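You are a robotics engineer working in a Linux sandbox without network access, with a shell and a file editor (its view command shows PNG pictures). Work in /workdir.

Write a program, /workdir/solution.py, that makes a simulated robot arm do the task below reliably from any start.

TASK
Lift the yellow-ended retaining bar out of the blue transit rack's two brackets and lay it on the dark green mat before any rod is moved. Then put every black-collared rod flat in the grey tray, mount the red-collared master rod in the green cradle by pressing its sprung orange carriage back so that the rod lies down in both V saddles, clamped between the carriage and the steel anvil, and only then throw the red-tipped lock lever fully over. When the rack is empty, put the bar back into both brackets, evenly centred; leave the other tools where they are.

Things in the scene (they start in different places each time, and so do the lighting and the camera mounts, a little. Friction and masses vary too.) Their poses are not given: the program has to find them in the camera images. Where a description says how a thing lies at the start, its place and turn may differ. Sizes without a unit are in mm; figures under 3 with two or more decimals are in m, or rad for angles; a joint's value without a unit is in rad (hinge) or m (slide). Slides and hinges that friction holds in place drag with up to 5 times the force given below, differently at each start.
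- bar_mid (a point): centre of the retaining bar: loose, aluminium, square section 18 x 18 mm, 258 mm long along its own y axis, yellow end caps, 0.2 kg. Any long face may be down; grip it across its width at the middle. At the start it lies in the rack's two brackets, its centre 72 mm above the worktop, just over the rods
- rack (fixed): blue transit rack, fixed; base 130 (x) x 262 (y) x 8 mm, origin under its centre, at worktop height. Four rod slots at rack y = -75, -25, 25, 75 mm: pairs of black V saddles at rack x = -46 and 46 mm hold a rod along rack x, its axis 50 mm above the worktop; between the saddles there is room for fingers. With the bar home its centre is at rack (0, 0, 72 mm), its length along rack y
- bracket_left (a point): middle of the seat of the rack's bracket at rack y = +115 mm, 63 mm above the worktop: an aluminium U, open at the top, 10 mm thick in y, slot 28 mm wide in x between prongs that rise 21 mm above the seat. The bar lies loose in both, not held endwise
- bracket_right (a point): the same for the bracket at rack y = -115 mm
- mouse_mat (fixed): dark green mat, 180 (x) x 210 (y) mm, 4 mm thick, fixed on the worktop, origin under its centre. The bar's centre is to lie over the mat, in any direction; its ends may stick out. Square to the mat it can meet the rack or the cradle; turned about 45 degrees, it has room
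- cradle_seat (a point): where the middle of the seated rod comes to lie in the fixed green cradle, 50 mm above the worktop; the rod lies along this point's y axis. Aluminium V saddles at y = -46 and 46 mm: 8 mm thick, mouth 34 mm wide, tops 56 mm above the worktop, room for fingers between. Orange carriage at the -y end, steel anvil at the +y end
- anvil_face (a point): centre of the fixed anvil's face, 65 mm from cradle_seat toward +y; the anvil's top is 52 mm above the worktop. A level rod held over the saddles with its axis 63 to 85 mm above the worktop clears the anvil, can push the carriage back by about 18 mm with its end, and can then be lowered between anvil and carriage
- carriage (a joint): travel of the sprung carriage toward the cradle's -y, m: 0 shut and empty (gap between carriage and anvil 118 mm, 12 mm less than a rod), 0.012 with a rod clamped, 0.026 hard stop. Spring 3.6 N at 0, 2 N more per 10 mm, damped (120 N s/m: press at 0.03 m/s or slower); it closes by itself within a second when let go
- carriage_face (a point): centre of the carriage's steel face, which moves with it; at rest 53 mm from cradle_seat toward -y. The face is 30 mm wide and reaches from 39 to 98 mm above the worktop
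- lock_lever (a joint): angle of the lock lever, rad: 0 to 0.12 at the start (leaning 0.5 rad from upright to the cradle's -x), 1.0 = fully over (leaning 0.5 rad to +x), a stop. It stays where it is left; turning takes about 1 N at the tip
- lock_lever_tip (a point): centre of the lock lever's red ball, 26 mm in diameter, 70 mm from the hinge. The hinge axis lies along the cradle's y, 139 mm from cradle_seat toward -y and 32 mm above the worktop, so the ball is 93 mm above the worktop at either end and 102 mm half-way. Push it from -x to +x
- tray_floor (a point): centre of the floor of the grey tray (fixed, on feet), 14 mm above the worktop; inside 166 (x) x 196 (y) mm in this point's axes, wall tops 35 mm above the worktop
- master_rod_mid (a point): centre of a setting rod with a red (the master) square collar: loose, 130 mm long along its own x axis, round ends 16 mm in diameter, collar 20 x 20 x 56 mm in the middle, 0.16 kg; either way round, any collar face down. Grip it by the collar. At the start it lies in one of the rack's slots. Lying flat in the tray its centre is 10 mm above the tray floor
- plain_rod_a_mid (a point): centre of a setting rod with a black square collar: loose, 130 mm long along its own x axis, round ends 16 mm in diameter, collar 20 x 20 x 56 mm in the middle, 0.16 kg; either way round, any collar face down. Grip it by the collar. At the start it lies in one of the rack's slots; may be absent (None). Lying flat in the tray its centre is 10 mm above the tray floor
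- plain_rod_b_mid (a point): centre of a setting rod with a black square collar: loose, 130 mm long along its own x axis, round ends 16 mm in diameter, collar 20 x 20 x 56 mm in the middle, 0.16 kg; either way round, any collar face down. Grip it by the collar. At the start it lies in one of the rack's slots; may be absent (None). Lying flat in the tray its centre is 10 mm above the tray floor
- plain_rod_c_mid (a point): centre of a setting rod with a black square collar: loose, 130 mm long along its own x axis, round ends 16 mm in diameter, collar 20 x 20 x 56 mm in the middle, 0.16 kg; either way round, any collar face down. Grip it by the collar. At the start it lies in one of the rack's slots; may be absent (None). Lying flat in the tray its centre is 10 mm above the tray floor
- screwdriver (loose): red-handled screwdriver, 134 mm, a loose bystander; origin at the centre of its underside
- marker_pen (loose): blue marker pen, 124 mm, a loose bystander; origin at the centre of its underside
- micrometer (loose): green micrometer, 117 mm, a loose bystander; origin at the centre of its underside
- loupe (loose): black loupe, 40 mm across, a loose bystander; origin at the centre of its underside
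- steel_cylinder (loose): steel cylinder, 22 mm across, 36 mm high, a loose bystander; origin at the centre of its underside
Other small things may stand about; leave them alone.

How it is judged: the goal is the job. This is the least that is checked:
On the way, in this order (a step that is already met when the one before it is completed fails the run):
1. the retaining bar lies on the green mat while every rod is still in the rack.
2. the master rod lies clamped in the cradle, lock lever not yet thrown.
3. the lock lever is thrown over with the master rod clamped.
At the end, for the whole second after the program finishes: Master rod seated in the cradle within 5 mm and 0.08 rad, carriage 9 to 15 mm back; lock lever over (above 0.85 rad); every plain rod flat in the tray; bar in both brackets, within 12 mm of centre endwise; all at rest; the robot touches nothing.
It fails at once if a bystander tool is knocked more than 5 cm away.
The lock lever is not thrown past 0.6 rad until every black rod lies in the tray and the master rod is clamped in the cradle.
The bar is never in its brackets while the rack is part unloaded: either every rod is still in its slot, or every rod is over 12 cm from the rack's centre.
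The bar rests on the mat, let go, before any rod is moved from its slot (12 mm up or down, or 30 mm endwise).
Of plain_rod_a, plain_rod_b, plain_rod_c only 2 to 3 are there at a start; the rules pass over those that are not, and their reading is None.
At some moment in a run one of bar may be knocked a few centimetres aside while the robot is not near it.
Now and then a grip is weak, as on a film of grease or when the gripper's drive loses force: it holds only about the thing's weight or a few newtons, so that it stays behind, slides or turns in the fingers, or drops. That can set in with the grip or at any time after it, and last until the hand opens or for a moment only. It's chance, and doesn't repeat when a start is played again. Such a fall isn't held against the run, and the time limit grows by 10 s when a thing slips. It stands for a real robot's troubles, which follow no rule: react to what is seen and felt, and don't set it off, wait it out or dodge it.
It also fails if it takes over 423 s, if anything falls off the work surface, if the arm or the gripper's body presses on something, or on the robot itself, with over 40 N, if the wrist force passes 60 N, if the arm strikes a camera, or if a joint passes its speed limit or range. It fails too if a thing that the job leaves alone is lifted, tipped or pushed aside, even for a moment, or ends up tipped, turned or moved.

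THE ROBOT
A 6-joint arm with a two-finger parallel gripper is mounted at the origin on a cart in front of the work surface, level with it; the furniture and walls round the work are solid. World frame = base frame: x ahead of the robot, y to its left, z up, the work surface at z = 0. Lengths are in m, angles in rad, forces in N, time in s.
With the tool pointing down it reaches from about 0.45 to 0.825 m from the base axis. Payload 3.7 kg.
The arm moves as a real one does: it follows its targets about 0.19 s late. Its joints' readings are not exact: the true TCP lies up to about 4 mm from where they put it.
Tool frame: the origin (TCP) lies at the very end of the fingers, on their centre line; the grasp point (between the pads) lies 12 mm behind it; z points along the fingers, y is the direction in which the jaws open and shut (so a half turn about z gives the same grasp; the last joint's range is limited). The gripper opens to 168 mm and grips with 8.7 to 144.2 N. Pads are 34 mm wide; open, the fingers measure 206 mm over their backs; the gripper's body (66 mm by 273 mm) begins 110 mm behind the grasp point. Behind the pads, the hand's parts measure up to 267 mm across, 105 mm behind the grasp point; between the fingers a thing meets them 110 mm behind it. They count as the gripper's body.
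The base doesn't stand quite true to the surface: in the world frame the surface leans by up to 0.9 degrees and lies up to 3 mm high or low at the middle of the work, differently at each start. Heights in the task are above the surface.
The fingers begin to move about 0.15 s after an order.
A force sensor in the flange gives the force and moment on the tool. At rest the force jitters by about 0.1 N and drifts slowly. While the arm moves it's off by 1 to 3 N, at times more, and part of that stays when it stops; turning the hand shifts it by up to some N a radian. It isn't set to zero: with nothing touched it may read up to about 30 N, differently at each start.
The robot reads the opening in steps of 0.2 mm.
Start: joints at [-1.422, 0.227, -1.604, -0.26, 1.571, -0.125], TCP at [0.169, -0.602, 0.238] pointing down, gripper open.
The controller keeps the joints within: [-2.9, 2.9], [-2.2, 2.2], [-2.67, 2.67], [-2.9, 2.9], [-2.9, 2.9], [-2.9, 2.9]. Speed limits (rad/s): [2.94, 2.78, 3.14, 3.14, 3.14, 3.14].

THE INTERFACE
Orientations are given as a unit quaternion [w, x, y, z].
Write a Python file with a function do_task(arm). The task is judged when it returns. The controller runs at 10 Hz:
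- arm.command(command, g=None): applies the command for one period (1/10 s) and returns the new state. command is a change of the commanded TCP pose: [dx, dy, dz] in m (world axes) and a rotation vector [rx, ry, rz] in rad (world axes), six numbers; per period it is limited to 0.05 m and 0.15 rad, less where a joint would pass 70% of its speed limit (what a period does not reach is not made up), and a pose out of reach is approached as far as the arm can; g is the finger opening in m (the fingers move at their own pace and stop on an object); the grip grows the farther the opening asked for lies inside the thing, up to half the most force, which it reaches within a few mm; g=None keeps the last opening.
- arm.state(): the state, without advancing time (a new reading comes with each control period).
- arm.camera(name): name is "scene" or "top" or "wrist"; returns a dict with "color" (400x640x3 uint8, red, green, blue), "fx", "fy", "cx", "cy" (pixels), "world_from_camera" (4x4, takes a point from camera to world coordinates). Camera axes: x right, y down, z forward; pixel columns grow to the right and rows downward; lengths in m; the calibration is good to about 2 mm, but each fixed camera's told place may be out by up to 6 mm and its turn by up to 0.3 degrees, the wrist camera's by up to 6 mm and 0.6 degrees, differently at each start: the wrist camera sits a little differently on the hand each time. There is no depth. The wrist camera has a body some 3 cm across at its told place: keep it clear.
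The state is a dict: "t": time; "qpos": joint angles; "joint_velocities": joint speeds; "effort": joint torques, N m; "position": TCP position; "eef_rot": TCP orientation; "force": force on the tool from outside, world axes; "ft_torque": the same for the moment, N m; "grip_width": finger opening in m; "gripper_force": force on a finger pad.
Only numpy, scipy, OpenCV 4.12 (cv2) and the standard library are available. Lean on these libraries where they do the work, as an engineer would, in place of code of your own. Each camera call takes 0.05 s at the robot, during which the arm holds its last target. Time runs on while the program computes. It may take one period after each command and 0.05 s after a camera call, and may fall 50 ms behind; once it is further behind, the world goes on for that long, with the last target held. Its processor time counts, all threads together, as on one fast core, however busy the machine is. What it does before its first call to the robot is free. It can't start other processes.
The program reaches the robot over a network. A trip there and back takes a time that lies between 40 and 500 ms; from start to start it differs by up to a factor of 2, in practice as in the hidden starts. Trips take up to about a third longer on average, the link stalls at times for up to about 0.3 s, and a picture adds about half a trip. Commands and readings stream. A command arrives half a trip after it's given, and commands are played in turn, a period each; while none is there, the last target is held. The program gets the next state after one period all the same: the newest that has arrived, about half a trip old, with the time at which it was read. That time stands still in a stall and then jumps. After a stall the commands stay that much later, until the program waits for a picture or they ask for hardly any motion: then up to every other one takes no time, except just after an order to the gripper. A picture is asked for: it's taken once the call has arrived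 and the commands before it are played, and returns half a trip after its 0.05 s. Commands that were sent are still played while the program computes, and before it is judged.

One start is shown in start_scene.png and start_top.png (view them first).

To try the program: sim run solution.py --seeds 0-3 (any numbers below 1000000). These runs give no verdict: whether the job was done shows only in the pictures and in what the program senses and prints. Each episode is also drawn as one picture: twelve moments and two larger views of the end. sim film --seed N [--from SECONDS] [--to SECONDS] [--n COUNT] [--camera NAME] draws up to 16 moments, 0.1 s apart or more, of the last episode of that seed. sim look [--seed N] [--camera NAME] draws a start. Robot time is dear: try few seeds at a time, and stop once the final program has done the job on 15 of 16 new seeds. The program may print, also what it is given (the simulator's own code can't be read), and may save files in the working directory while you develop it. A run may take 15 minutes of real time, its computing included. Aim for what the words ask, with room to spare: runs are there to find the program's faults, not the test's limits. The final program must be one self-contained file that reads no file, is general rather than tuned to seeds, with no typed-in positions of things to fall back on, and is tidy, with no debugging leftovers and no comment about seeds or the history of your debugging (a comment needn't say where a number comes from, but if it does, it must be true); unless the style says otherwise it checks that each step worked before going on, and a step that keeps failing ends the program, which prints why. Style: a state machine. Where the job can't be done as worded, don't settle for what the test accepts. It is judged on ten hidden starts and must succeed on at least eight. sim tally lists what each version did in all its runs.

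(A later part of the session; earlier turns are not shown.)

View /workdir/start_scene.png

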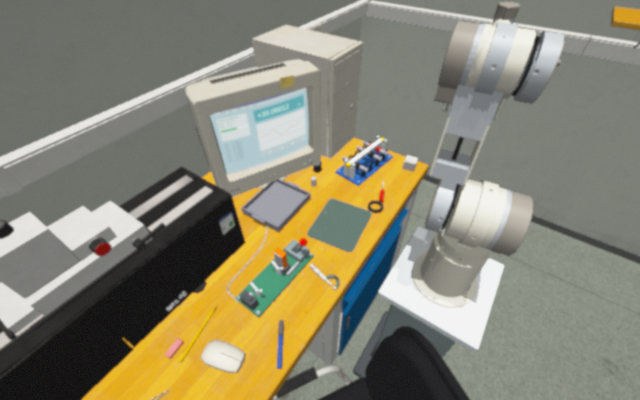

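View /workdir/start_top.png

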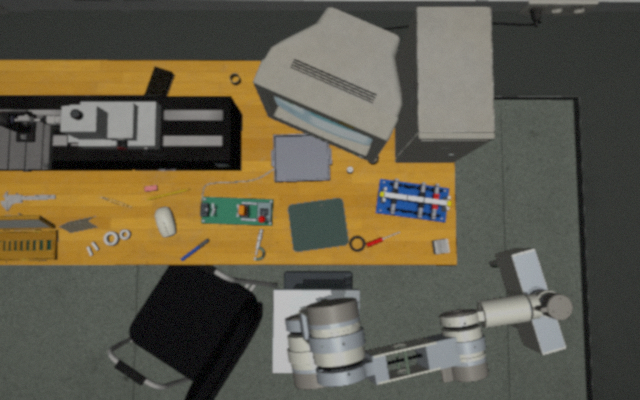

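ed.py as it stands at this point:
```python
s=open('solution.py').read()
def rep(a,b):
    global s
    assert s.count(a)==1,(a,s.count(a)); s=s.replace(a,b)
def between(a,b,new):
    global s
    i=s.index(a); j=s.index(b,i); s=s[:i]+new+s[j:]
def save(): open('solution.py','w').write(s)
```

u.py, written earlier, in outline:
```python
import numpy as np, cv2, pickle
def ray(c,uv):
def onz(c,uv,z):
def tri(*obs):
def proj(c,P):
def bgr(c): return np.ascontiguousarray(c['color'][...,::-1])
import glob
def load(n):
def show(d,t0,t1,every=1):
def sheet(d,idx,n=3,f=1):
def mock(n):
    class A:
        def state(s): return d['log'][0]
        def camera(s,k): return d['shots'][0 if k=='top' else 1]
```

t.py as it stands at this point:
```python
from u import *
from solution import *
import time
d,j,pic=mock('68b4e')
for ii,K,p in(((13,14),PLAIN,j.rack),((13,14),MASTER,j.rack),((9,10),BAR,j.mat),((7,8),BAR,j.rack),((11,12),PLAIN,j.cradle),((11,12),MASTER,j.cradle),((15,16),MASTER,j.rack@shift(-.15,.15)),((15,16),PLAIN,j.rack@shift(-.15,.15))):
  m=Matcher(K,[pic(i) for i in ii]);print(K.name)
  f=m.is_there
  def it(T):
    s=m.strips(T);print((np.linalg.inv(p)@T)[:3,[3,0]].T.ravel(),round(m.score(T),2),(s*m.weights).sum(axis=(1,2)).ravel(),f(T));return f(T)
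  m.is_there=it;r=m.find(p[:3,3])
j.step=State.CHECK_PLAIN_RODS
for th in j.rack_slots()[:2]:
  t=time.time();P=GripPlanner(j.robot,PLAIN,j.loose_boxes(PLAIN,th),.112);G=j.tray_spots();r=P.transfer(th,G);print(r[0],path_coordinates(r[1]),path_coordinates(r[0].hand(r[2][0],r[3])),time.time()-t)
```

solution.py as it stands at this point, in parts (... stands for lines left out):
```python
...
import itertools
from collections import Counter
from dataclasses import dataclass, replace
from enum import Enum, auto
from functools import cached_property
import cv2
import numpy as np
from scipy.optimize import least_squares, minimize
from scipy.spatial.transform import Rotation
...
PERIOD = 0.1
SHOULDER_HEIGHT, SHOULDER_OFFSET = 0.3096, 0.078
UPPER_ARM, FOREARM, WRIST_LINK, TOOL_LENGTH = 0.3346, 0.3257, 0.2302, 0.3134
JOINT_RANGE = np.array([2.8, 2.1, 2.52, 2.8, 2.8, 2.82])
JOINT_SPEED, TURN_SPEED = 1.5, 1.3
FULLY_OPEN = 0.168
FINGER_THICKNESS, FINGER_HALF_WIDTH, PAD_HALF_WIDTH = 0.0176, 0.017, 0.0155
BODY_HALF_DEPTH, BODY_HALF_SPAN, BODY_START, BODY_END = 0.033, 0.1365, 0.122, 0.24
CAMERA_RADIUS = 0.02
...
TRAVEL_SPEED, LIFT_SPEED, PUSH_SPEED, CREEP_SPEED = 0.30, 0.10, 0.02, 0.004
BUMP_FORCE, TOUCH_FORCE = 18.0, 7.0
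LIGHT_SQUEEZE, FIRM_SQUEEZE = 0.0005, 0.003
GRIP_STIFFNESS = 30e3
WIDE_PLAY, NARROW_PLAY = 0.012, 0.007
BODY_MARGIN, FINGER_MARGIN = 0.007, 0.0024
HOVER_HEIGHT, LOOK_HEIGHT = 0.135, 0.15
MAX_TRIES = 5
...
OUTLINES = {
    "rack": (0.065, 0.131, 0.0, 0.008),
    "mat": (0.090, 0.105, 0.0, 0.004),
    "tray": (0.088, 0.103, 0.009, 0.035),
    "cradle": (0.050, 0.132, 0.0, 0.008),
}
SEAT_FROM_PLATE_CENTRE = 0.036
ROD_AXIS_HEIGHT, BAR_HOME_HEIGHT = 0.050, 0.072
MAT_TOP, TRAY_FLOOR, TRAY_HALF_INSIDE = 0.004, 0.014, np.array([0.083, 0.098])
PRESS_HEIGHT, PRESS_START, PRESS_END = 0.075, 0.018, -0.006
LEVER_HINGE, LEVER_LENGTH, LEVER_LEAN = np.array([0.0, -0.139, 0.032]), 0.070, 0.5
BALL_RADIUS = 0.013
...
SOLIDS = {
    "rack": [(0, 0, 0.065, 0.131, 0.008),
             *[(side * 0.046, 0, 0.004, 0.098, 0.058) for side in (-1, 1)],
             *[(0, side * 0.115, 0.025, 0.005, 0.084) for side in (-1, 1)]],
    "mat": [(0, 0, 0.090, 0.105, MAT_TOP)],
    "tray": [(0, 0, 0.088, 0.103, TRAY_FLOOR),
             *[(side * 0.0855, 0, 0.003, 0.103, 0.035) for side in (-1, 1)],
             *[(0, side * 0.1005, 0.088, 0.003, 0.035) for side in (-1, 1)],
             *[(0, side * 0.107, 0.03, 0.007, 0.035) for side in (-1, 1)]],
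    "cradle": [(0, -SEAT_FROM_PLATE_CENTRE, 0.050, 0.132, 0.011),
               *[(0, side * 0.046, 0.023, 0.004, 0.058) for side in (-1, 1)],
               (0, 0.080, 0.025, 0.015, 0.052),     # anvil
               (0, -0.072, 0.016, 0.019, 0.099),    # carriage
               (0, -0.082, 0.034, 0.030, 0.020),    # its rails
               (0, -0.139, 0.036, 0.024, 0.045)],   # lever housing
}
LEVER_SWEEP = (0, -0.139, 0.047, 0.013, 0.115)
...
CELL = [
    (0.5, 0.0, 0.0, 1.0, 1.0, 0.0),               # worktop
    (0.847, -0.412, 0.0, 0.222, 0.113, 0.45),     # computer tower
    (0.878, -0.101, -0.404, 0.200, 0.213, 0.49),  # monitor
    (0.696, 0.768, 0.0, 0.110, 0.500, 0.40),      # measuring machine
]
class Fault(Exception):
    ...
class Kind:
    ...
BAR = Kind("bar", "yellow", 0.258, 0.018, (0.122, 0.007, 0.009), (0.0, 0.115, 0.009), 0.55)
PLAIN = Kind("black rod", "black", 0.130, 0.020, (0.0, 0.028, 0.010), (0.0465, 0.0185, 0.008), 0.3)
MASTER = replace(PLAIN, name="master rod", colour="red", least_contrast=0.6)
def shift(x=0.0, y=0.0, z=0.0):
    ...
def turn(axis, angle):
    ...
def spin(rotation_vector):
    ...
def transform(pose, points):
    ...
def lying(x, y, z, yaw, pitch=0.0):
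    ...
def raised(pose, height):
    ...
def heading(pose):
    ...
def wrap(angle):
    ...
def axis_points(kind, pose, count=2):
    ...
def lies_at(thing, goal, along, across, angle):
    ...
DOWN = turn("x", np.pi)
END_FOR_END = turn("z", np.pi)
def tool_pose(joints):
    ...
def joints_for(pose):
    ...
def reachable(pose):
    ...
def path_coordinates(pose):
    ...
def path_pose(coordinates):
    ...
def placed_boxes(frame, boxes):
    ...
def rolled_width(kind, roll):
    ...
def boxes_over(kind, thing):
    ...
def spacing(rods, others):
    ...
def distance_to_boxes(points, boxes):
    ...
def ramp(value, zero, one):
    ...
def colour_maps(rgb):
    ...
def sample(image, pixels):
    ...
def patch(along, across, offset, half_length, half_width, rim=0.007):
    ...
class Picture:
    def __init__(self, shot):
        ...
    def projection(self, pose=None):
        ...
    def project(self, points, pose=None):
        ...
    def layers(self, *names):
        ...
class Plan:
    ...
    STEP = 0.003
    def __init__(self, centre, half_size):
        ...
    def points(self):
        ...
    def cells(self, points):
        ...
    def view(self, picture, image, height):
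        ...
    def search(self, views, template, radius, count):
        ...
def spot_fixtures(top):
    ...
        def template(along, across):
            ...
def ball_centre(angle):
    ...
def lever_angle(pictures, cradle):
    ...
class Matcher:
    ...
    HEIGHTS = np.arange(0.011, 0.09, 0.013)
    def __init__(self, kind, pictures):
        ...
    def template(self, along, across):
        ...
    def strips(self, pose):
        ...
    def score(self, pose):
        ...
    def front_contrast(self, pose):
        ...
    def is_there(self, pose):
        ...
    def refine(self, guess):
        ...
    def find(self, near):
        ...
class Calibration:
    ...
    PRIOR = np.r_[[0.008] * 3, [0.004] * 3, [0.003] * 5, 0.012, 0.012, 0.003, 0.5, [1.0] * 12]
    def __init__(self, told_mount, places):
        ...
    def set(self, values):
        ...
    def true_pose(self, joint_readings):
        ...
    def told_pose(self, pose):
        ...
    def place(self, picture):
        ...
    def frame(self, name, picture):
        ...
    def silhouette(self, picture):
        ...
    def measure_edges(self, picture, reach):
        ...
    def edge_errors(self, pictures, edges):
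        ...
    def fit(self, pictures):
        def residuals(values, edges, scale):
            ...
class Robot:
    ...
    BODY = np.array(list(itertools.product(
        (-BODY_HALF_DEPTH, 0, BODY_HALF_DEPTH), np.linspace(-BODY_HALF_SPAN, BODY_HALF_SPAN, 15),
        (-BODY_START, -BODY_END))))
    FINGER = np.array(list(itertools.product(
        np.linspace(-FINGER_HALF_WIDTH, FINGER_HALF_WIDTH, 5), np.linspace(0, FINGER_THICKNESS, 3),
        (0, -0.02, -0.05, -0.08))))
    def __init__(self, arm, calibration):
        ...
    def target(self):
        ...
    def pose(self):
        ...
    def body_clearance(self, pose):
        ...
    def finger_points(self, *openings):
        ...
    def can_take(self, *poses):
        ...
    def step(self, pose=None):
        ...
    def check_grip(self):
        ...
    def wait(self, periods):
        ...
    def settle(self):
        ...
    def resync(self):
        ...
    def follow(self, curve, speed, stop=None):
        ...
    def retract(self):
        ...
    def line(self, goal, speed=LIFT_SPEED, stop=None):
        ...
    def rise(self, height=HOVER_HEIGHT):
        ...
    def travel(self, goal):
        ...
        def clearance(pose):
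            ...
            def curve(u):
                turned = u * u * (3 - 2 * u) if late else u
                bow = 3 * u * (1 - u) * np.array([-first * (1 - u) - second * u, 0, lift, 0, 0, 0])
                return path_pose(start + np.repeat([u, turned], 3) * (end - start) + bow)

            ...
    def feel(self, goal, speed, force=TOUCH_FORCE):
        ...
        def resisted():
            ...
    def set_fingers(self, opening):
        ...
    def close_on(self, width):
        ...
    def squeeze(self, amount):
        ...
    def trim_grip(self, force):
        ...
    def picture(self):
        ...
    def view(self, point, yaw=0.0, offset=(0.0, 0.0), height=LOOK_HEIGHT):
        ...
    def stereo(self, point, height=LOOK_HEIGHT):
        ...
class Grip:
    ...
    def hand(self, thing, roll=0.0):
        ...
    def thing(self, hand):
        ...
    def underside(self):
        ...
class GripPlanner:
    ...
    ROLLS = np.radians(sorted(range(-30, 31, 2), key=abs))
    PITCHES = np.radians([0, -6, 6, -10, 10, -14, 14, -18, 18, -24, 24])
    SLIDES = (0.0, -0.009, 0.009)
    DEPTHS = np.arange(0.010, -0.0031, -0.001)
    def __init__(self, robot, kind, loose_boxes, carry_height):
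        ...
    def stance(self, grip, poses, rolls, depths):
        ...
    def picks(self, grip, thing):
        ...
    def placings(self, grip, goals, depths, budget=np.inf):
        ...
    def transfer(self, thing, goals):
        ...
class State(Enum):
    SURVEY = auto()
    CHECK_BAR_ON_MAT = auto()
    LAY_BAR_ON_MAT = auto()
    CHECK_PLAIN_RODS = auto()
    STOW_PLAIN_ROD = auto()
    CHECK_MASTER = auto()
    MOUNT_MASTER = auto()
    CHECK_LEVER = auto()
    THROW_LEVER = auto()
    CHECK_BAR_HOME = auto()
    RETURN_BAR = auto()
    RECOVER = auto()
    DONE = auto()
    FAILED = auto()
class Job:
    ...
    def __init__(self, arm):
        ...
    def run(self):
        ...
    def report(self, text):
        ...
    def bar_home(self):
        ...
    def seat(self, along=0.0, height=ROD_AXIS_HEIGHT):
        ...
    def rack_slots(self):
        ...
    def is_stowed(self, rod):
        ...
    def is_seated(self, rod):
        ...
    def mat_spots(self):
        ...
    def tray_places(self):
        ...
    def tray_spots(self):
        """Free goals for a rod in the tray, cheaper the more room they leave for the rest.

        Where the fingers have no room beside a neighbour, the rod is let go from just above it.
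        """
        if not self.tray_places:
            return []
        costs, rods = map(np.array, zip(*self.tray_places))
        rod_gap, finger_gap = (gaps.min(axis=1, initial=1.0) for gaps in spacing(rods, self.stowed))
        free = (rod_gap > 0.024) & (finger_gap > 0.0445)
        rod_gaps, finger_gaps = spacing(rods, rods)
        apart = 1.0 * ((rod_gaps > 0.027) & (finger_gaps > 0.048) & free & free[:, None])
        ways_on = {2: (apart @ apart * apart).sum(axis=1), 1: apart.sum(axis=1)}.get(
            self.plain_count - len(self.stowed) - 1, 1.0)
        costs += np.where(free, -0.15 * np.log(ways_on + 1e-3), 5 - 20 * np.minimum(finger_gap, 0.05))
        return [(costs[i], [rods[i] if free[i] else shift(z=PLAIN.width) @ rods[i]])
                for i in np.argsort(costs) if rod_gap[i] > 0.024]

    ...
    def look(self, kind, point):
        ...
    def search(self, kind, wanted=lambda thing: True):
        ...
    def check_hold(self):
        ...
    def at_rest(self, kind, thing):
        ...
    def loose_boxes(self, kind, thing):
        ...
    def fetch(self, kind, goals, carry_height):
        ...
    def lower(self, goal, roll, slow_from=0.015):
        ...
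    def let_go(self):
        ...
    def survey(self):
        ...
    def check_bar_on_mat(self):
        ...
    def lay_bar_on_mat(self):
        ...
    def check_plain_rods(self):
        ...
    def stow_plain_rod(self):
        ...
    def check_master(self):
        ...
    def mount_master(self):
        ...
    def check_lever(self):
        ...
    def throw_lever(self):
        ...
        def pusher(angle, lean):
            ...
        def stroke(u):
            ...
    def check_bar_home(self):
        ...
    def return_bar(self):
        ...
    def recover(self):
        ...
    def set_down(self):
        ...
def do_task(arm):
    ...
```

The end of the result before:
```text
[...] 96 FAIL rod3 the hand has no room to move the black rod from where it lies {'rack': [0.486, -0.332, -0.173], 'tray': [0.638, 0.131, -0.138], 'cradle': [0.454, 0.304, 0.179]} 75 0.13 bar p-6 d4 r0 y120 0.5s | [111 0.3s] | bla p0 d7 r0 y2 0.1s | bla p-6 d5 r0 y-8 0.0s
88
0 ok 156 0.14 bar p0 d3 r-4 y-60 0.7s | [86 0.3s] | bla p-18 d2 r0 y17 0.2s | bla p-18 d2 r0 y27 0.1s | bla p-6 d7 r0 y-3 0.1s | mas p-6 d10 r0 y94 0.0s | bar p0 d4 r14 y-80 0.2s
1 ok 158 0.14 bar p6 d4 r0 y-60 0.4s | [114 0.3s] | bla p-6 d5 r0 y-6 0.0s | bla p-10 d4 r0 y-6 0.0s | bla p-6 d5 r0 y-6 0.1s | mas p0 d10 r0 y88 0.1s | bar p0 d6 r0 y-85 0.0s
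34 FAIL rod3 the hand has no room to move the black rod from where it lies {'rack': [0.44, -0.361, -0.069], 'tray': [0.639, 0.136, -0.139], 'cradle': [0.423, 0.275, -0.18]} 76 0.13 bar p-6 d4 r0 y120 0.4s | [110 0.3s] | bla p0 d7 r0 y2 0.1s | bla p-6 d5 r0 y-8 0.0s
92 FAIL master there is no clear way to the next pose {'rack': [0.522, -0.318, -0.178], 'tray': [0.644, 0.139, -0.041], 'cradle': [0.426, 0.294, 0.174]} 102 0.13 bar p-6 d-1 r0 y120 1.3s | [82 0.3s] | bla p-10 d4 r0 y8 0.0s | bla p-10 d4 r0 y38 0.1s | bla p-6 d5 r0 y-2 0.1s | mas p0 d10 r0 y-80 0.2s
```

```bash
cd /workdir; python3 - <<'E'
from ed import *
rep('''                turned = u * u * (3 - 2 * u) if late else u
''','''                progress = u * u * (3 - 2 * u) if late else u
''')
rep('np.repeat([u, turned], 3) *','progress *')
between('        rod_gaps, finger_gaps = spacing(rods, rods)','        return [(costs[i]','''        fits = rod_gap > 0.024
        free = fits & (finger_gap > 0.0445)
        costs += np.where(free, 0, 3 - 20 * np.minimum(finger_gap, 0.05))
        rod_gaps, finger_gaps = spacing(rods, rods)
        still_to_come = self.plain_count - len(self.stowed) - 1
        for usable, apart in ((fits, rod_gaps > 0.028), (free, (rod_gaps > 0.028) & (finger_gaps > 0.048))):
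            apart = 1.0 * (apart & usable)
            if still_to_come > 0:
                ways_on = (apart if still_to_come == 1 else apart @ apart * apart).sum(axis=1)
                costs -= 0.1 * np.log(ways_on + 1e-5)
''')
rep('''        free = (rod_gap > 0.024) & (finger_gap > 0.0445)
''','') if '(rod_gap > 0.024) & (finger' in s else None
rep('for i in np.argsort(costs) if rod_gap[i] > 0.024]','for i in np.argsort(costs) if fits[i]]')
save()
E
export OMP_NUM_THREADS=1; for k in 0 1 2 3; do python3 mc.py $((k*30)) $((k*30+30)) > mc$k.txt 2>&1 & done; wait; grep -hv " ok " mc?.txt; cat mc?.txt | grep -c ok; cat solution.py hook.py > dev.py; sim run dev.py --seeds 0,10,14
```

```text
120
seed 0: ran (223.44 s, 15.53 s of it while the program computed)
  peaks (forces smoothed over 0.04 s; joint_speed as a share of its limit): {'wrist_N': 42.24, 'joint_speed': 0.43}
  printed:
    d/r_21dbf
       2.3 s  SURVEY
          cal [  3.1726   8.4983   5.4417  -3.1885  -3.3577   0.3944  -3.1102   4.2483   1.5994  -0.9845   4.9202  -8.7479   2.0011  -2.6942 305.4704] 
          [ 0.5165 -0.3247 -0.0199  0.3927 -0.0067  0.1353  0.6181  0.0611  0.1757  0.4557  0.3038  0.0081]
      27.9 s  CHECK_BAR_ON_MAT
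          see bar rack (-0.4,-1.5,71.1) yaw -90.0 pitch 0.4 score 1.37
      27.9 s  LAY_BAR_ON_MAT
          plan: hand yaw 89 tilt 16 slide 0.0 goal (422.7,-6.7,13.0) yaw 80.0 pitch 0.0
          closed w 19.6 f 68
          pitch 0 depth 2.0 goalroll 4 w 19.6 f 67
          lowered to 1.5 f 19
      52.3 s  CHECK_BAR_ON_MAT
          see bar mat (39.7,-65.5,11.6) yaw 74.3 pitch -0.1 score 1.40
      57.3 s  CHECK_PLAIN_RODS
          see black rod rack (-1.2,-75.4,50.4) yaw -0.1 pitch 0.2 score 1.05
          see black rod rack (0.4,-24.9,50.6) yaw -0.0 pitch 0.1 score 0.97
      63.5 s  STOW_PLAIN_ROD
          plan: hand yaw -1 tilt 6 slide 0.0 goal (599.7,118.8,24.0) yaw 10.1 pitch 0.0
          closed w 20.0 f 20
          pitch -6 depth 5.0 goalroll 0 w 19.8 f 72
          lowered to 0.8 f 10
      84.8 s  CHECK_PLAIN_RODS
          see black rod tray (-8.2,58.5,28.0) yaw 0.4 pitch -1.8 score 0.60
          see black rod rack (-1.3,-75.4,50.0) yaw -0.0 pitch 0.4 score 1.06
      95.4 s  STOW_PLAIN_ROD
          plan: hand yaw -1 tilt 6 slide 0.0 goal (609.4,64.6,24.0) yaw 10.1 pitch 0.0
          closed w 20.0 f 18
          pitch -6 depth 5.0 goalroll 0 w 19.8 f 72
          lowered to 0.8 f 9
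     116.8 s  CHECK_PLAIN_RODS
          see black rod tray (-8.2,4.4,25.6) yaw -0.2 pitch -1.3 score 0.63
          see black rod tray (-8.2,58.4,27.5) yaw 0.4 pitch -1.8 score 0.59
     127.2 s  CHECK_MASTER
          see master rod rack (-2.9,25.2,52.6) yaw 0.0 pitch -0.6 score 1.36
     127.2 s  MOUNT_MASTER
          plan: hand yaw -1 tilt 6 slide 0.0 goal (455.4,333.8,50.0) yaw -89.5 pitch 0.0
          closed w 20.0 f 18
          pitch -6 depth 4.0 goalroll 6 w 19.8 f 72
          slide 0.5
          slide 0.0
     159.6 s  CHECK_MASTER
          see master rod seat (-0.6,-0.6,49.9) yaw -90.0 pitch 0.2 score 1.20
     164.7 s  CHECK_LEVER
          see master rod seat (-0.5,-0.6,49.9) yaw -90.2 pitch 0.8 score 1.20
          lever 0.09
     164.7 s  THROW_LEVER
     180.8 s  CHECK_LEVER
          see master rod seat (-0.5,-0.8,50.1) yaw -90.3 pitch 0.6 score 1.20
          see master rod seat (26.8,-130.3,100.0) yaw -59.8 pitch -34.2 score 0.99
          lever 0.98
     185.0 s  CHECK_BAR_HOME
          see bar mat (39.7,-65.5,11.7) yaw 74.3 pitch -0.1 score 1.40
     192.0 s  RETURN_BAR
          plan: hand yaw 82 tilt 0 slide 0.0 goal (516.5,-324.7,72.0) yaw 88.9 pitch 0.0
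          closed w 17.8 f 18
          pitch 0 depth 6.0 goalroll -16 w 17.7 f 72
          slide -2.0
          lowered to 3.0 f 8
     215.4 s  CHECK_BAR_HOME
          see bar rack (0.3,2.1,71.4) yaw -90.0 pitch 0.4 score 1.37
     220.5 s  DONE
seed 10: ran (332.39 s, 17.11 s of it while the program computed)
  peaks (forces smoothed over 0.04 s; joint_speed as a share of its limit): {'wrist_N': 16.28, 'joint_speed': 0.43}
  printed:
    d/r_bf4da
       2.4 s  SURVEY
          cal [  1.5352   5.4126   4.0171   2.9464  -2.5078  -4.2629  -1.6575   4.1471   1.1817  -2.8779   6.1923  -7.1167 -10.2956  -0.9814 244.2524] 
          [ 0.476  -0.3209  0.0824  0.3923 -0.0073  0.1331  0.629   0.0645 -0.0227  0.4545  0.2743 -0.087 ]
      26.3 s  CHECK_BAR_ON_MAT
          see bar rack (-0.4,2.4,71.0) yaw -90.0 pitch 0.2 score 1.36
      26.3 s  LAY_BAR_ON_MAT
          plan: hand yaw -85 tilt 6 slide 0.0 goal (422.3,-7.3,13.0) yaw -60.0 pitch 0.0
          closed w 17.8 f 18
          pitch 6 depth 4.0 goalroll 0 w 17.7 f 72
          lowered to 0.6 f 8
      49.8 s  CHECK_BAR_ON_MAT
          see bar mat (66.5,51.7,11.8) yaw -57.9 pitch 0.8 score 1.37
      54.6 s  LAY_BAR_ON_MAT
          plan: hand yaw -50 tilt 6 slide 0.0 goal (422.3,-7.3,13.0) yaw -50.0 pitch 0.0
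          closed w 17.8 f 18
          pitch 6 depth 4.0 goalroll 0 w 17.7 f 72
          lowered to 0.6 f 8
      77.3 s  CHECK_BAR_ON_MAT
          see bar mat (29.2,-4.3,12.2) yaw -57.6 pitch 0.9 score 1.29
      81.9 s  CHECK_PLAIN_RODS
          see black rod rack (-0.3,75.9,49.9) yaw -0.1 pitch 0.4 score 1.08
          see black rod rack (-3.8,-24.4,50.6) yaw -0.1 pitch -0.0 score 0.92
      88.6 s  STOW_PLAIN_ROD
          plan: hand yaw 5 tilt 0 slide 0.0 goal (622.2,119.6,24.0) yaw -1.3 pitch 0.0
          closed w 20.0 f 20
          pitch 0 depth 7.0 goalroll 0 w 19.8 f 72
          lowered to 1.0 f 10
     111.6 s  CHECK_PLAIN_RODS
          see black rod tray (-8.0,55.1,25.6) yaw 0.7 pitch -3.8 score 0.66
          see black rod rack (-3.8,-24.4,50.4) yaw -0.1 pitch 0.2 score 0.92
     122.7 s  STOW_PLAIN_ROD
          plan: hand yaw 5 tilt 6 slide 0.0 goal (620.8,59.6,24.0) yaw -1.3 pitch 0.0
          closed w 20.0 f 18
          pitch -6 depth 5.0 goalroll 0 w 19.6 f 72
          lowered to 2.2 f 8
     145.6 s  CHECK_PLAIN_RODS
          see black rod tray (-7.6,55.4,24.1) yaw 0.6 pitch -1.6 score 0.65
          see black rod tray (-7.8,-4.2,28.4) yaw 0.9 pitch -4.2 score 0.58
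     156.9 s  CHECK_MASTER
          see master rod rack (-0.8,-74.9,52.4) yaw -0.2 pitch -0.2 score 1.34
     156.9 s  MOUNT_MASTER
          plan: hand yaw 5 tilt 0 slide 0.0 goal (457.1,304.2,50.0) yaw 85.0 pitch 0.0
          closed w 20.0 f 21
          pitch 0 depth 10.0 goalroll -10 w 19.8 f 72
     176.0 s  the master rod has moved in the fingers
     176.0 s  RECOVER
          lowered to 0.6 f 11
     189.3 s  CHECK_MASTER
          see master rod rack (-0.3,75.7,52.3) yaw 0.0 pitch -0.5 score 1.36
     193.6 s  MOUNT_MASTER
          plan: hand yaw 5 tilt 0 slide 0.0 goal (457.1,304.2,50.0) yaw 85.0 pitch 0.0
          closed w 20.0 f 21
          pitch 0 depth 10.0 goalroll -10 w 19.8 f 72
     210.5 s  the master rod has moved in the fingers
     210.5 s  RECOVER
          lowered to 0.7 f 10
     223.7 s  CHECK_MASTER
          see master rod rack (0.0,75.6,52.3) yaw 0.0 pitch -0.2 score 1.36
     228.1 s  MOUNT_MASTER
          plan: hand yaw 5 tilt 0 slide 0.0 goal (457.1,304.2,50.0) yaw 85.0 pitch 0.0
          closed w 20.0 f 20
          pitch 0 depth 10.0 goalroll -10 w 19.8 f 72
     243.5 s  the master rod has moved in the fingers
     243.5 s  RECOVER
          lowered to 0.6 f 10
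     256.7 s  CHECK_MASTER
          see master rod rack (-0.0,75.7,52.2) yaw 0.0 pitch -0.4 score 1.36
     261.2 s  MOUNT_MASTER
          plan: hand yaw 5 tilt 0 slide 0.0 goal (457.1,304.2,50.0) yaw 85.0 pitch 0.0
          closed w 20.0 f 20
          pitch 0 depth 10.0 goalroll -10 w 19.8 f 72
     278.2 s  the master rod has moved in the fingers
     278.2 s  RECOVER
          lowered to 0.6 f 10
     291.3 s  CHECK_MASTER
          see master rod rack (0.0,75.7,52.2) yaw 0.1 pitch -0.6 score 1.36
     295.6 s  MOUNT_MASTER
          plan: hand yaw 5 tilt 0 slide 0.0 goal (457.1,304.2,50.0) yaw 85.0 pitch 0.0
          closed w 20.0 f 20
          pitch 0 depth 10.0 goalroll -10 w 19.8 f 72
     311.7 s  the master rod has moved in the fingers
     311.7 s  RECOVER
          lowered to 1.0 f 10
     325.0 s  CHECK_MASTER
          see master rod rack (0.0,75.7,52.2) yaw 0.1 pitch -0.5 score 1.36
     329.4 s  giving up, CHECK_MASTER keeps failing: the master rod is not seated in the cradle
     329.4 s  FAILED
seed 14: ran (142.18 s, 6.12 s of it while the program computed)
  peaks (forces smoothed over 0.04 s; joint_speed as a share of its limit): {'wrist_N': 2.15, 'joint_speed': 0.42}
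  printed:
    d/r_42de6
       2.7 s  SURVEY
      30.8 s  the cradle's outline does not fit the pictures
      30.8 s  RECOVER
      30.8 s  SURVEY
      58.0 s  the cradle's outline does not fit the pictures
      58.0 s  RECOVER
      58.0 s  SURVEY
      85.1 s  the cradle's outline does not fit the pictures
      85.1 s  RECOVER
      85.1 s  SURVEY
     112.2 s  the cradle's outline does not fit the pictures
     112.2 s  RECOVER
     112.2 s  SURVEY
     139.0 s  the cradle's outline does not fit the pictures
     139.0 s  RECOVER
     139.0 s  giving up, SURVEY keeps failing: the cradle's outline does not fit the pictures
     139.0 s  FAILED
seed 0 drawn, picture: /workdir/pics/film_10_0.png
seed 10 drawn, picture: /workdir/pics/film_10_10.png
seed 14 drawn, picture: /workdir/pics/film_10_14.png
3 run
```

```bash
cd /workdir; python3 -c "
from u import *
d=load('21dbf');L=d['log'];F=np.array([l['force'] for l in L]);dev=[np.linalg.norm(F[i]-np.median(F[max(0,i-25):i+1],0)) for i in range(len(L))];i=np.argmax(dev);t=L[i]['t'];show(d,t-1.5,t+1.5);print();show(d,172,180,3);print();show(d,153,159,2)
a=load('bf4da');b=load('42de6');print(b['rough'],b['values'][15:]);k=[i for i,s in enumerate(a['shots']) if 'hold' in s['tag']]
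d['shots']=[a['shots'][k[0]],a['shots'][9],a['shots'][10],b['shots'][0],b['shots'][4],b['shots'][5]];sheet(d,range(6),2,1.4)"
```

View /workdir/m.png

```text
155.53 /mount_master/feel/line [456.1 335.5  50.7] [-0.3 -1.6 -3.5] [  9.2  18.6 -21.3] g 19.6 w 20.0 f 15.1
155.55 /mount_master/feel/line [456.1 335.5  50.1] [-0.3 -1.6 -3.3] [  9.4  18.5 -21.4] g 19.6 w 20.0 f 15.2
155.55 /mount_master/feel/line [456.1 335.5  50. ] [-0.3 -1.6 -3.6] [  9.4  18.5 -21.4] g 19.6 w 20.0 f 15.2
155.79 /mount_master/feel/line [456.1 335.5  50. ] [-0.3 -1.6 -4. ] [  9.6  18.8 -20.8] g 19.6 w 20.0 f 15.1
155.93 /mount_master/feel/line [456.1 335.5  49.1] [-0.3 -1.6 -3.4] [  9.5  18.6 -21. ] g 19.6 w 20.0 f 15.2
156.00 /mount_master/feel/line [456.1 335.5  48.6] [-0.3 -1.6 -3.3] [  9.4  18.6 -21.2] g 19.6 w 20.0 f 15.2
156.12 /mount_master/feel/line [456.1 335.5  48.3] [-0.3 -1.6 -3.4] [  8.8  18.1 -22.1] g 19.6 w 20.0 f 15.1
156.22 /mount_master/feel/line [456.1 335.5  47.9] [-0.3 -1.6 -3.4] [  8.7  17.9 -21.5] g 19.6 w 20.0 f 15.1
156.32 /mount_master/feel/line [456.1 335.5  47.5] [-0.3 -1.6 -3.4] [  8.4  18.  -21.4] g 19.6 w 20.0 f 15.1
156.43 /mount_master/feel/line [456.1 335.5  47.2] [-0.3 -1.6 -3.4] [  8.9  17.9 -20.6] g 19.6 w 20.0 f 15.1
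156.53 /mount_master/feel/line [456.1 335.5  46.7] [-0.3 -1.6 -3.4] [  8.5  18.2 -20.9] g 19.6 w 20.0 f 15.2
156.62 /mount_master/feel/line [456.1 335.5  46.4] [-0.3 -1.6 -3.4] [  0.7  15.6 -11.6] g 19.6 w 20.0 f 15.5
156.72 /mount_master/feel/line [456.2 335.5  46.1] [-0.3 -1.6 -3.5] [-4.  14.2 -6.3] g 19.6 w 20.0 f 15.3
156.82 /mount_master/feel/line [456.1 335.6  45.9] [ 0.  -0.1  0.2] [-10.9  12.5   1.6] g 19.6 w 20.0 f 15.6
156.93 /mount_master/feel/line [456.  335.8  45.6] [ 0.1 -0.3  0.4] [-16.1  10.3   7.7] g 19.6 w 20.0 f 17.2
156.97 /mount_master/feel/line [456.  336.   45.4] [ 0.2 -0.4  0.7] [-18.9   9.3  11.1] g 19.6 w 20.0 f 18.3
157.10 /mount_master/feel/line [455.9 336.   45.3] [ 0.2 -0.5  0.8] [-14.9   9.7   3.7] g 19.6 w 20.0 f 17.6
157.22 /mount_master/feel/line [455.9 336.1  45.3] [ 0.3 -0.6  0.8] [  5.7  17.1 -20.9] g 19.6 w 20.0 f 17.0
157.32 /mount_master/feel/line [455.7 336.2  45.6] [ 0.4 -0.7  0.5] [  7.7  18.  -23.8] g 19.6 w 20.0 f 17.0
157.43 /mount_master/feel/line [455.7 336.3  45.8] [ 0.5 -0.7  0.3] [  8.3  18.3 -24.1] g 19.6 w 20.0 f 17.0
157.52 /mount_master/let_go/set_fingers [455.7 336.3  45.9] [ 0.5 -0.8  0.1] [  8.2  18.3 -24.1] g 27.0 w 20.0 f 17.0
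157.62 /mount_master/let_go/set_fingers [455.7 336.3  46. ] [ 0.5 -0.8  0.1] [  8.3  18.3 -24. ] g 27.0 w 20.0 f 17.0
157.72 /mount_master/let_go/set_fingers [455.7 336.3  46. ] [ 0.5 -0.8  0.1] [  8.3  18.4 -23.9] g 27.0 w 20.0 f 17.0
157.81 /mount_master/let_go/set_fingers [455.7 336.3  46. ] [ 0.5 -0.8  0.1] [  8.5  18.5 -24. ] g 27.0 w 20.0 f 17.0
157.93 /mount_master/let_go/set_fingers [455.7 336.3  46. ] [ 0.5 -0.8  0.1] [  7.6  12.6 -20.9] g 27.0 w 21.7 f 0.0
158.03 /mount_master/let_go/set_fingers [455.9 335.9  46. ] [ 0.3 -0.4  0. ] [  8.2  12.1 -20.4] g 27.0 w 26.2 f 0.0
158.12 /mount_master/let_go [456.1 335.3  46. ] [0.1 0.3 0.1] [  8.1  11.7 -20.5] g 27.0 w 27.0 f 0.0
158.22 /mount_master/let_go [456.  335.2  45.9] [0.2 0.4 0.2] [  7.9  11.4 -20.5] g 27.0 w 27.0 f 0.0
158.28 /mount_master/let_go/line [456.  335.2  45.9] [0.1 0.3 0.1] [  8.2  11.7 -20.8] g 27.0 w 27.0 f 0.0
158.41 /mount_master/let_go/line [456.1 335.3  46. ] [0.  0.3 1.3] [  8.2  11.8 -20.8] g 27.0 w 27.0 f 0.0

172.02 /throw_lever [389.5 200.7  74.5] [ 7.7 -0.3  5.1] [ -3.3   8.  -19.6] g 0.5 w 0.6 f 0.0
172.33 /throw_lever [394.1 200.4  77.4] [7.8 0.  5.7] [ -3.2   7.  -20.6] g 0.5 w 0.6 f 0.0
172.63 /throw_lever [398.8 200.4  80.8] [8.  0.  5.3] [ -4.9   7.9 -21.9] g 0.5 w 0.6 f 0.7
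172.93 /throw_lever [403.1 200.4  83.8] [8.7 0.  5.1] [ -5.7   7.1 -21.7] g 0.5 w 0.6 f 0.7
173.20 /throw_lever [408.  200.5  86.8] [8.9 0.  4.5] [ -5.3   7.6 -22.6] g 0.5 w 0.6 f 0.7
173.48 /throw_lever [413.5 200.5  89.7] [8.6 0.  3.6] [ -5.    7.6 -21.7] g 0.5 w 0.6 f 0.7
173.77 /throw_lever [418.2 200.6  91.7] [9.1 0.  3.1] [ -4.7   7.4 -21.8] g 0.5 w 0.6 f 0.7
174.11 /throw_lever [423.5 200.6  93.6] [9.  0.  1.2] [ -4.7   7.8 -22.5] g 0.5 w 0.6 f 0.8
174.43 /throw_lever [429.  200.7  94.9] [ 8.6  0.  -0.6] [ -5.    7.3 -19.1] g 0.5 w 0.6 f 1.0
174.71 /throw_lever [434.4 200.7  94.8] [ 8.3 -0.  -1.4] [ -5.1   8.2 -19. ] g 0.5 w 0.6 f 1.0
175.03 /throw_lever [439.1 200.7  93.9] [ 8.7  0.1 -1.7] [ -5.4   6.9 -18.2] g 0.5 w 0.6 f 0.9
175.32 /throw_lever [443.7 200.7  93.1] [ 9.   0.1 -2.7] [ -5.7   7.5 -18.4] g 0.5 w 0.6 f 0.9
175.61 /throw_lever [449.4 200.8  91.6] [ 8.1  0.1 -3.1] [ -5.5   7.7 -19.2] g 0.5 w 0.6 f 0.8
175.88 /throw_lever/settle [453.4 200.8  90.2] [ 5.7  0.  -2.5] [ -5.    7.5 -19.1] g 0.5 w 0.6 f 0.8
176.23 /throw_lever/settle [458.1 200.8  87.9] [ 0.9  0.  -0.2] [ -5.    7.7 -18.6] g 0.5 w 0.6 f 0.8
176.53 /throw_lever/feel/line [458.8 200.8  87.7] [0.5 0.  0.1] [ -5.2   7.  -20.3] g 0.5 w 0.6 f 1.0
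176.82 /throw_lever/feel/line [459.  200.8  87.6] [0.6 0.  0.1] [ -5.4   7.4 -20.6] g 0.5 w 0.6 f 1.1
177.12 /throw_lever/feel/line [459.2 200.8  87.6] [0.6 0.  0.1] [ -5.8   7.3 -22.5] g 0.5 w 0.6 f 1.3
177.43 /throw_lever/feel/line [459.5 200.8  87.6] [0.6 0.  0.1] [ -6.4   7.6 -23.2] g 0.5 w 0.6 f 1.4
177.72 /throw_lever/feel/line [460.  200.9  87.7] [ 0.5 -0.  -0. ] [ -6.2   7.4 -23.4] g 0.5 w 0.6 f 1.5
178.03 /throw_lever/feel/line [460.3 200.9  87.8] [ 0.4 -0.  -0. ] [ -6.5   7.1 -23.9] g 0.5 w 0.6 f 1.5
178.34 /throw_lever/feel/line [460.6 200.9  87.8] [ 0.4 -0.  -0.1] [ -6.5   7.9 -23.7] g 0.5 w 0.6 f 1.5
178.61 /throw_lever/feel/line [460.9 200.9  87.7] [ 0.5 -0.  -0. ] [ -6.5   8.3 -24.1] g 0.5 w 0.6 f 1.5
178.89 /throw_lever/feel/line [461.  200.9  87.6] [ 0.6 -0.   0.1] [ -9.6   7.9 -22.2] g 0.5 w 0.6 f 3.0
179.21 /throw_lever/feel/line [461.1 200.9  87.6] [-0.1 -0.   0.1] [-13.2   7.3 -19.1] g 0.5 w 0.6 f 4.9
179.53 /throw_lever/feel/line [461.2 200.9  87.5] [-0.2 -0.   0.1] [-14.3   6.9 -17.8] g 0.5 w 0.6 f 5.5
179.82 /throw_lever/line [461.2 200.9  87.5] [-0.2 -0.   0.1] [-14.3   6.9 -17.8] g 0.5 w 0.6 f 5.5

153.02 /mount_master/feel [456.  335.5  52.7] [-0.2 -1.5 -1.7] [  8.8  18.5 -21.4] g 17.0 w 19.8 f 72.1
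153.21 /mount_master/feel [456.  335.5  52.4] [-0.2 -1.6 -1.4] [  8.2  18.  -21.4] g 17.0 w 19.8 f 72.1
153.42 /mount_master [456.  335.5  52.4] [-0.2 -1.6 -1.4] [  8.1  18.1 -21.5] g 19.3 w 19.8 f 72.1
153.62 /mount_master [456.  335.5  52.4] [-0.2 -1.6 -1.4] [  8.2  18.2 -21.7] g 19.3 w 19.8 f 72.1
153.78 /mount_master [456.  335.5  52.4] [-0.2 -1.6 -1.4] [  8.2  18.1 -21.3] g 19.3 w 19.8 f 72.1
153.99 /mount_master [456.1 335.5  52.4] [-0.2 -1.6 -1.4] [  8.8  18.4 -21.9] g 19.3 w 20.0 f 26.2
154.18 /mount_master [456.1 335.5  52.4] [-0.2 -1.6 -1.4] [  8.5  18.4 -21.9] g 19.3 w 20.0 f 26.2
154.42 /mount_master [456.1 335.5  52.4] [-0.2 -1.6 -1.4] [  8.8  18.2 -21.8] g 19.6 w 20.0 f 26.2
154.62 /mount_master/feel/line [456.1 335.5  52.4] [-0.2 -1.6 -1.8] [  8.9  18.3 -21.6] g 19.6 w 20.0 f 26.2
154.82 /mount_master/feel/line [456.1 335.5  52.4] [-0.2 -1.6 -2.5] [  8.7  18.2 -22. ] g 19.6 w 20.0 f 15.2
155.03 /mount_master/feel/line [456.1 335.5  52.4] [-0.3 -1.6 -3.3] [  8.7  18.  -21.9] g 19.6 w 20.0 f 15.1
155.22 /mount_master/feel/line [456.1 335.5  51.8] [-0.3 -1.6 -3.4] [  8.6  18.5 -21.7] g 19.6 w 20.0 f 15.1
155.38 /mount_master/feel/line [456.1 335.5  50.9] [-0.3 -1.6 -3.3] [  9.2  18.1 -21.2] g 19.6 w 20.0 f 15.2
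155.55 /mount_master/feel/line [456.1 335.5  50.1] [-0.3 -1.6 -3.3] [  9.4  18.5 -21.4] g 19.6 w 20.0 f 15.2
155.79 /mount_master/feel/line [456.1 335.5  50. ] [-0.3 -1.6 -4. ] [  9.6  18.8 -20.8] g 19.6 w 20.0 f 15.1
156.00 /mount_master/feel/line [456.1 335.5  48.6] [-0.3 -1.6 -3.3] [  9.4  18.6 -21.2] g 19.6 w 20.0 f 15.2
156.22 /mount_master/feel/line [456.1 335.5  47.9] [-0.3 -1.6 -3.4] [  8.7  17.9 -21.5] g 19.6 w 20.0 f 15.1
156.43 /mount_master/feel/line [456.1 335.5  47.2] [-0.3 -1.6 -3.4] [  8.9  17.9 -20.6] g 19.6 w 20.0 f 15.1
156.62 /mount_master/feel/line [456.1 335.5  46.4] [-0.3 -1.6 -3.4] [  0.7  15.6 -11.6] g 19.6 w 20.0 f 15.5
156.82 /mount_master/feel/line [456.1 335.6  45.9] [ 0.  -0.1  0.2] [-10.9  12.5   1.6] g 19.6 w 20.0 f 15.6
156.97 /mount_master/feel/line [456.  336.   45.4] [ 0.2 -0.4  0.7] [-18.9   9.3  11.1] g 19.6 w 20.0 f 18.3
157.22 /mount_master/feel/line [455.9 336.1  45.3] [ 0.3 -0.6  0.8] [  5.7  17.1 -20.9] g 19.6 w 20.0 f 17.0
157.43 /mount_master/feel/line [455.7 336.3  45.8] [ 0.5 -0.7  0.3] [  8.3  18.3 -24.1] g 19.6 w 20.0 f 17.0
157.62 /mount_master/let_go/set_fingers [455.7 336.3  46. ] [ 0.5 -0.8  0.1] [  8.3  18.3 -24. ] g 27.0 w 20.0 f 17.0
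157.81 /mount_master/let_go/set_fingers [455.7 336.3  46. ] [ 0.5 -0.8  0.1] [  8.5  18.5 -24. ] g 27.0 w 20.0 f 17.0
158.03 /mount_master/let_go/set_fingers [455.9 335.9  46. ] [ 0.3 -0.4  0. ] [  8.2  12.1 -20.4] g 27.0 w 26.2 f 0.0
158.22 /mount_master/let_go [456.  335.2  45.9] [0.2 0.4 0.2] [  7.9  11.4 -20.5] g 27.0 w 27.0 f 0.0
158.41 /mount_master/let_go/line [456.1 335.3  46. ] [0.  0.3 1.3] [  8.2  11.8 -20.8] g 27.0 w 27.0 f 0.0
158.59 /mount_master/let_go/line [456.3 335.4  46.1] [-0.1  0.2 10.4] [  7.9  11.6 -21.1] g 27.0 w 27.0 f 0.0
158.82 /mount_master/let_go/line [456.2 335.3  46.1] [-0.1  0.2 25.9] [  8.2  12.2 -21.3] g 27.0 w 27.0 f 0.0
158.99 /mount_master/let_go/line [455.9 335.2  51.8] [ 0.2  0.3 38.8] [  8.9  11.8 -21.3] g 27.0 w 27.0 f 0.0
{'rack': array([ 0.497 , -0.276 ,  0.1047]), 'mat': array([0.386 , 0.003 , 0.1745]), 'tray': array([0.623 , 0.066 , 0.0349]), 'cradle': array([ 0.383 ,  0.357 , -0.0349])} [ 0.5015 -0.2856  0.0835  0.3925 -0.0066  0.1317  0.6307  0.057   0.0224  0.3913  0.351  -0.0787]
```

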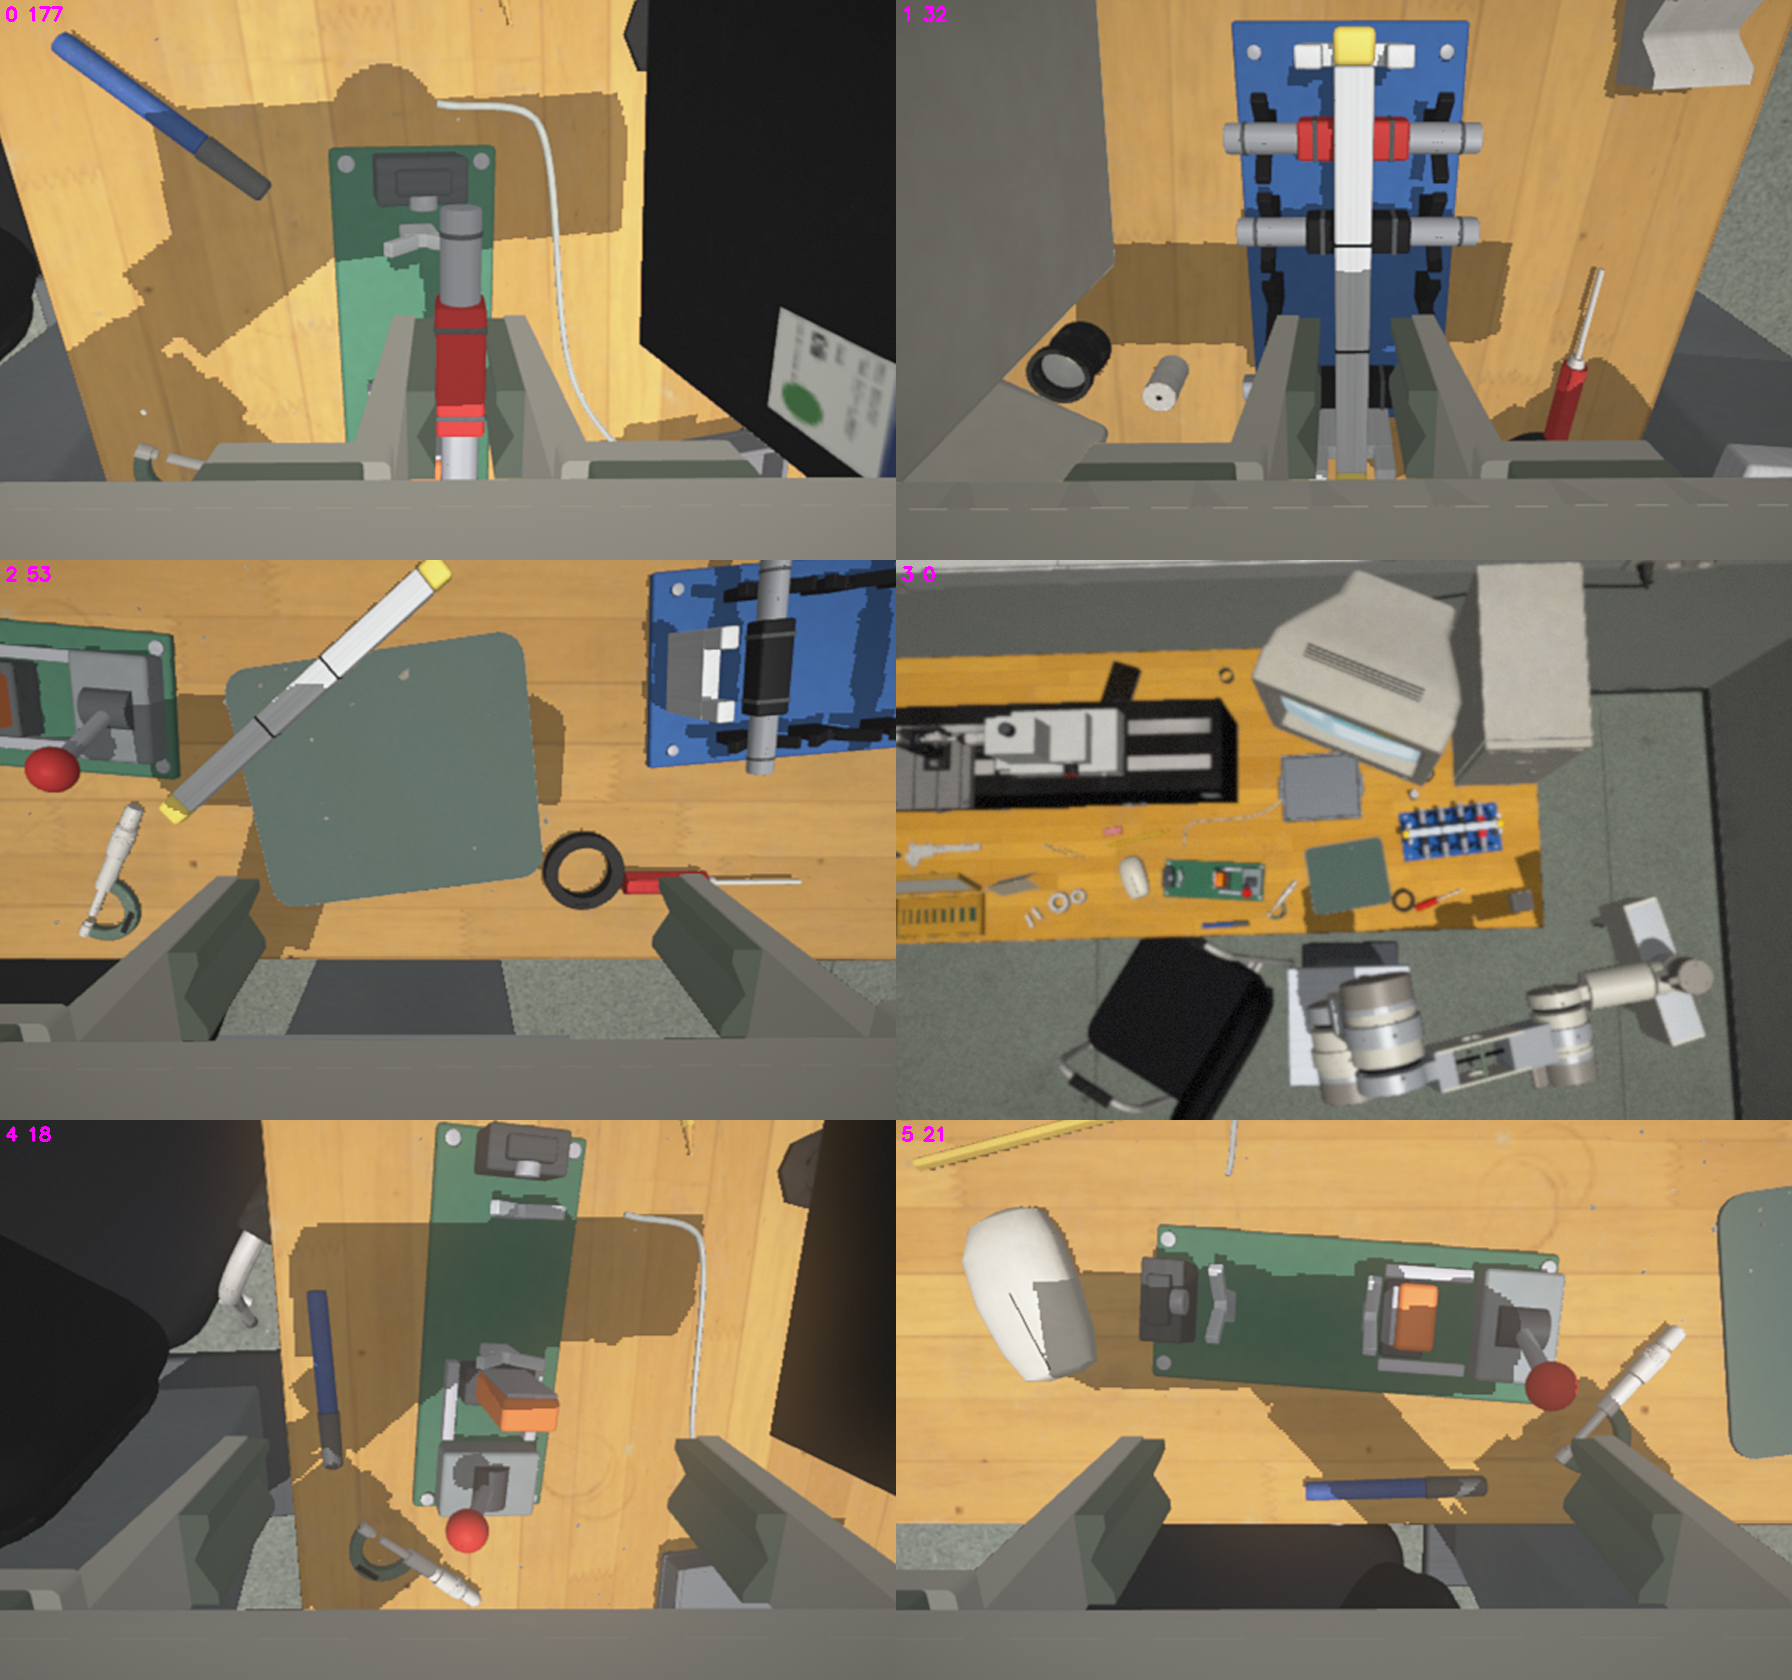

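```bash
cd /workdir; cat > t.py <<'E'
from u import *
from solution import *
d,j,pic=mock('bf4da');k=[i for i,s in enumerate(d['shots']) if 'hold' in s['tag']][0]
p=pic(k);m=Matcher(MASTER,[p]);g=Grip(MASTER,0,0,.01);th=g.thing(j.calibration.true_pose(p.joints))
print([round(float(m.front_contrast(th@shift(x=s))),2) for s in np.arange(-.015,.0151,.002)]);print(p.rgb[255,330],p.rgb[300,330],p.rgb[220,330],p.maps['red'][255,330])
d,j,pic=mock('42de6');p=pic(5)
for n,(x,y) in dict(lit=(290,95),sh=(290,150),wood=(400,50),wsh=(330,220),mat=(620,150),red=(467,190),car=(372,140)).items():print(n,p.rgb[y,x])
E
python3 t.py
```

```text
[0.87, 0.85, 0.8, 0.74, 0.7, 0.73, 0.79, 0.84, 0.85, 0.82, 0.76, 0.69, 0.61, 0.54, 0.46, 0.39]
[156.  51.  48.] [116. 123. 125.] [141.  49.  48.] 1.0
lit [104. 140. 114.]
sh [65. 85. 71.]
wood [223. 178. 109.]
wsh [133. 105.  67.]
mat [117. 130. 121.]
red [149.  68.  58.]
car [162. 102.  68.]
```

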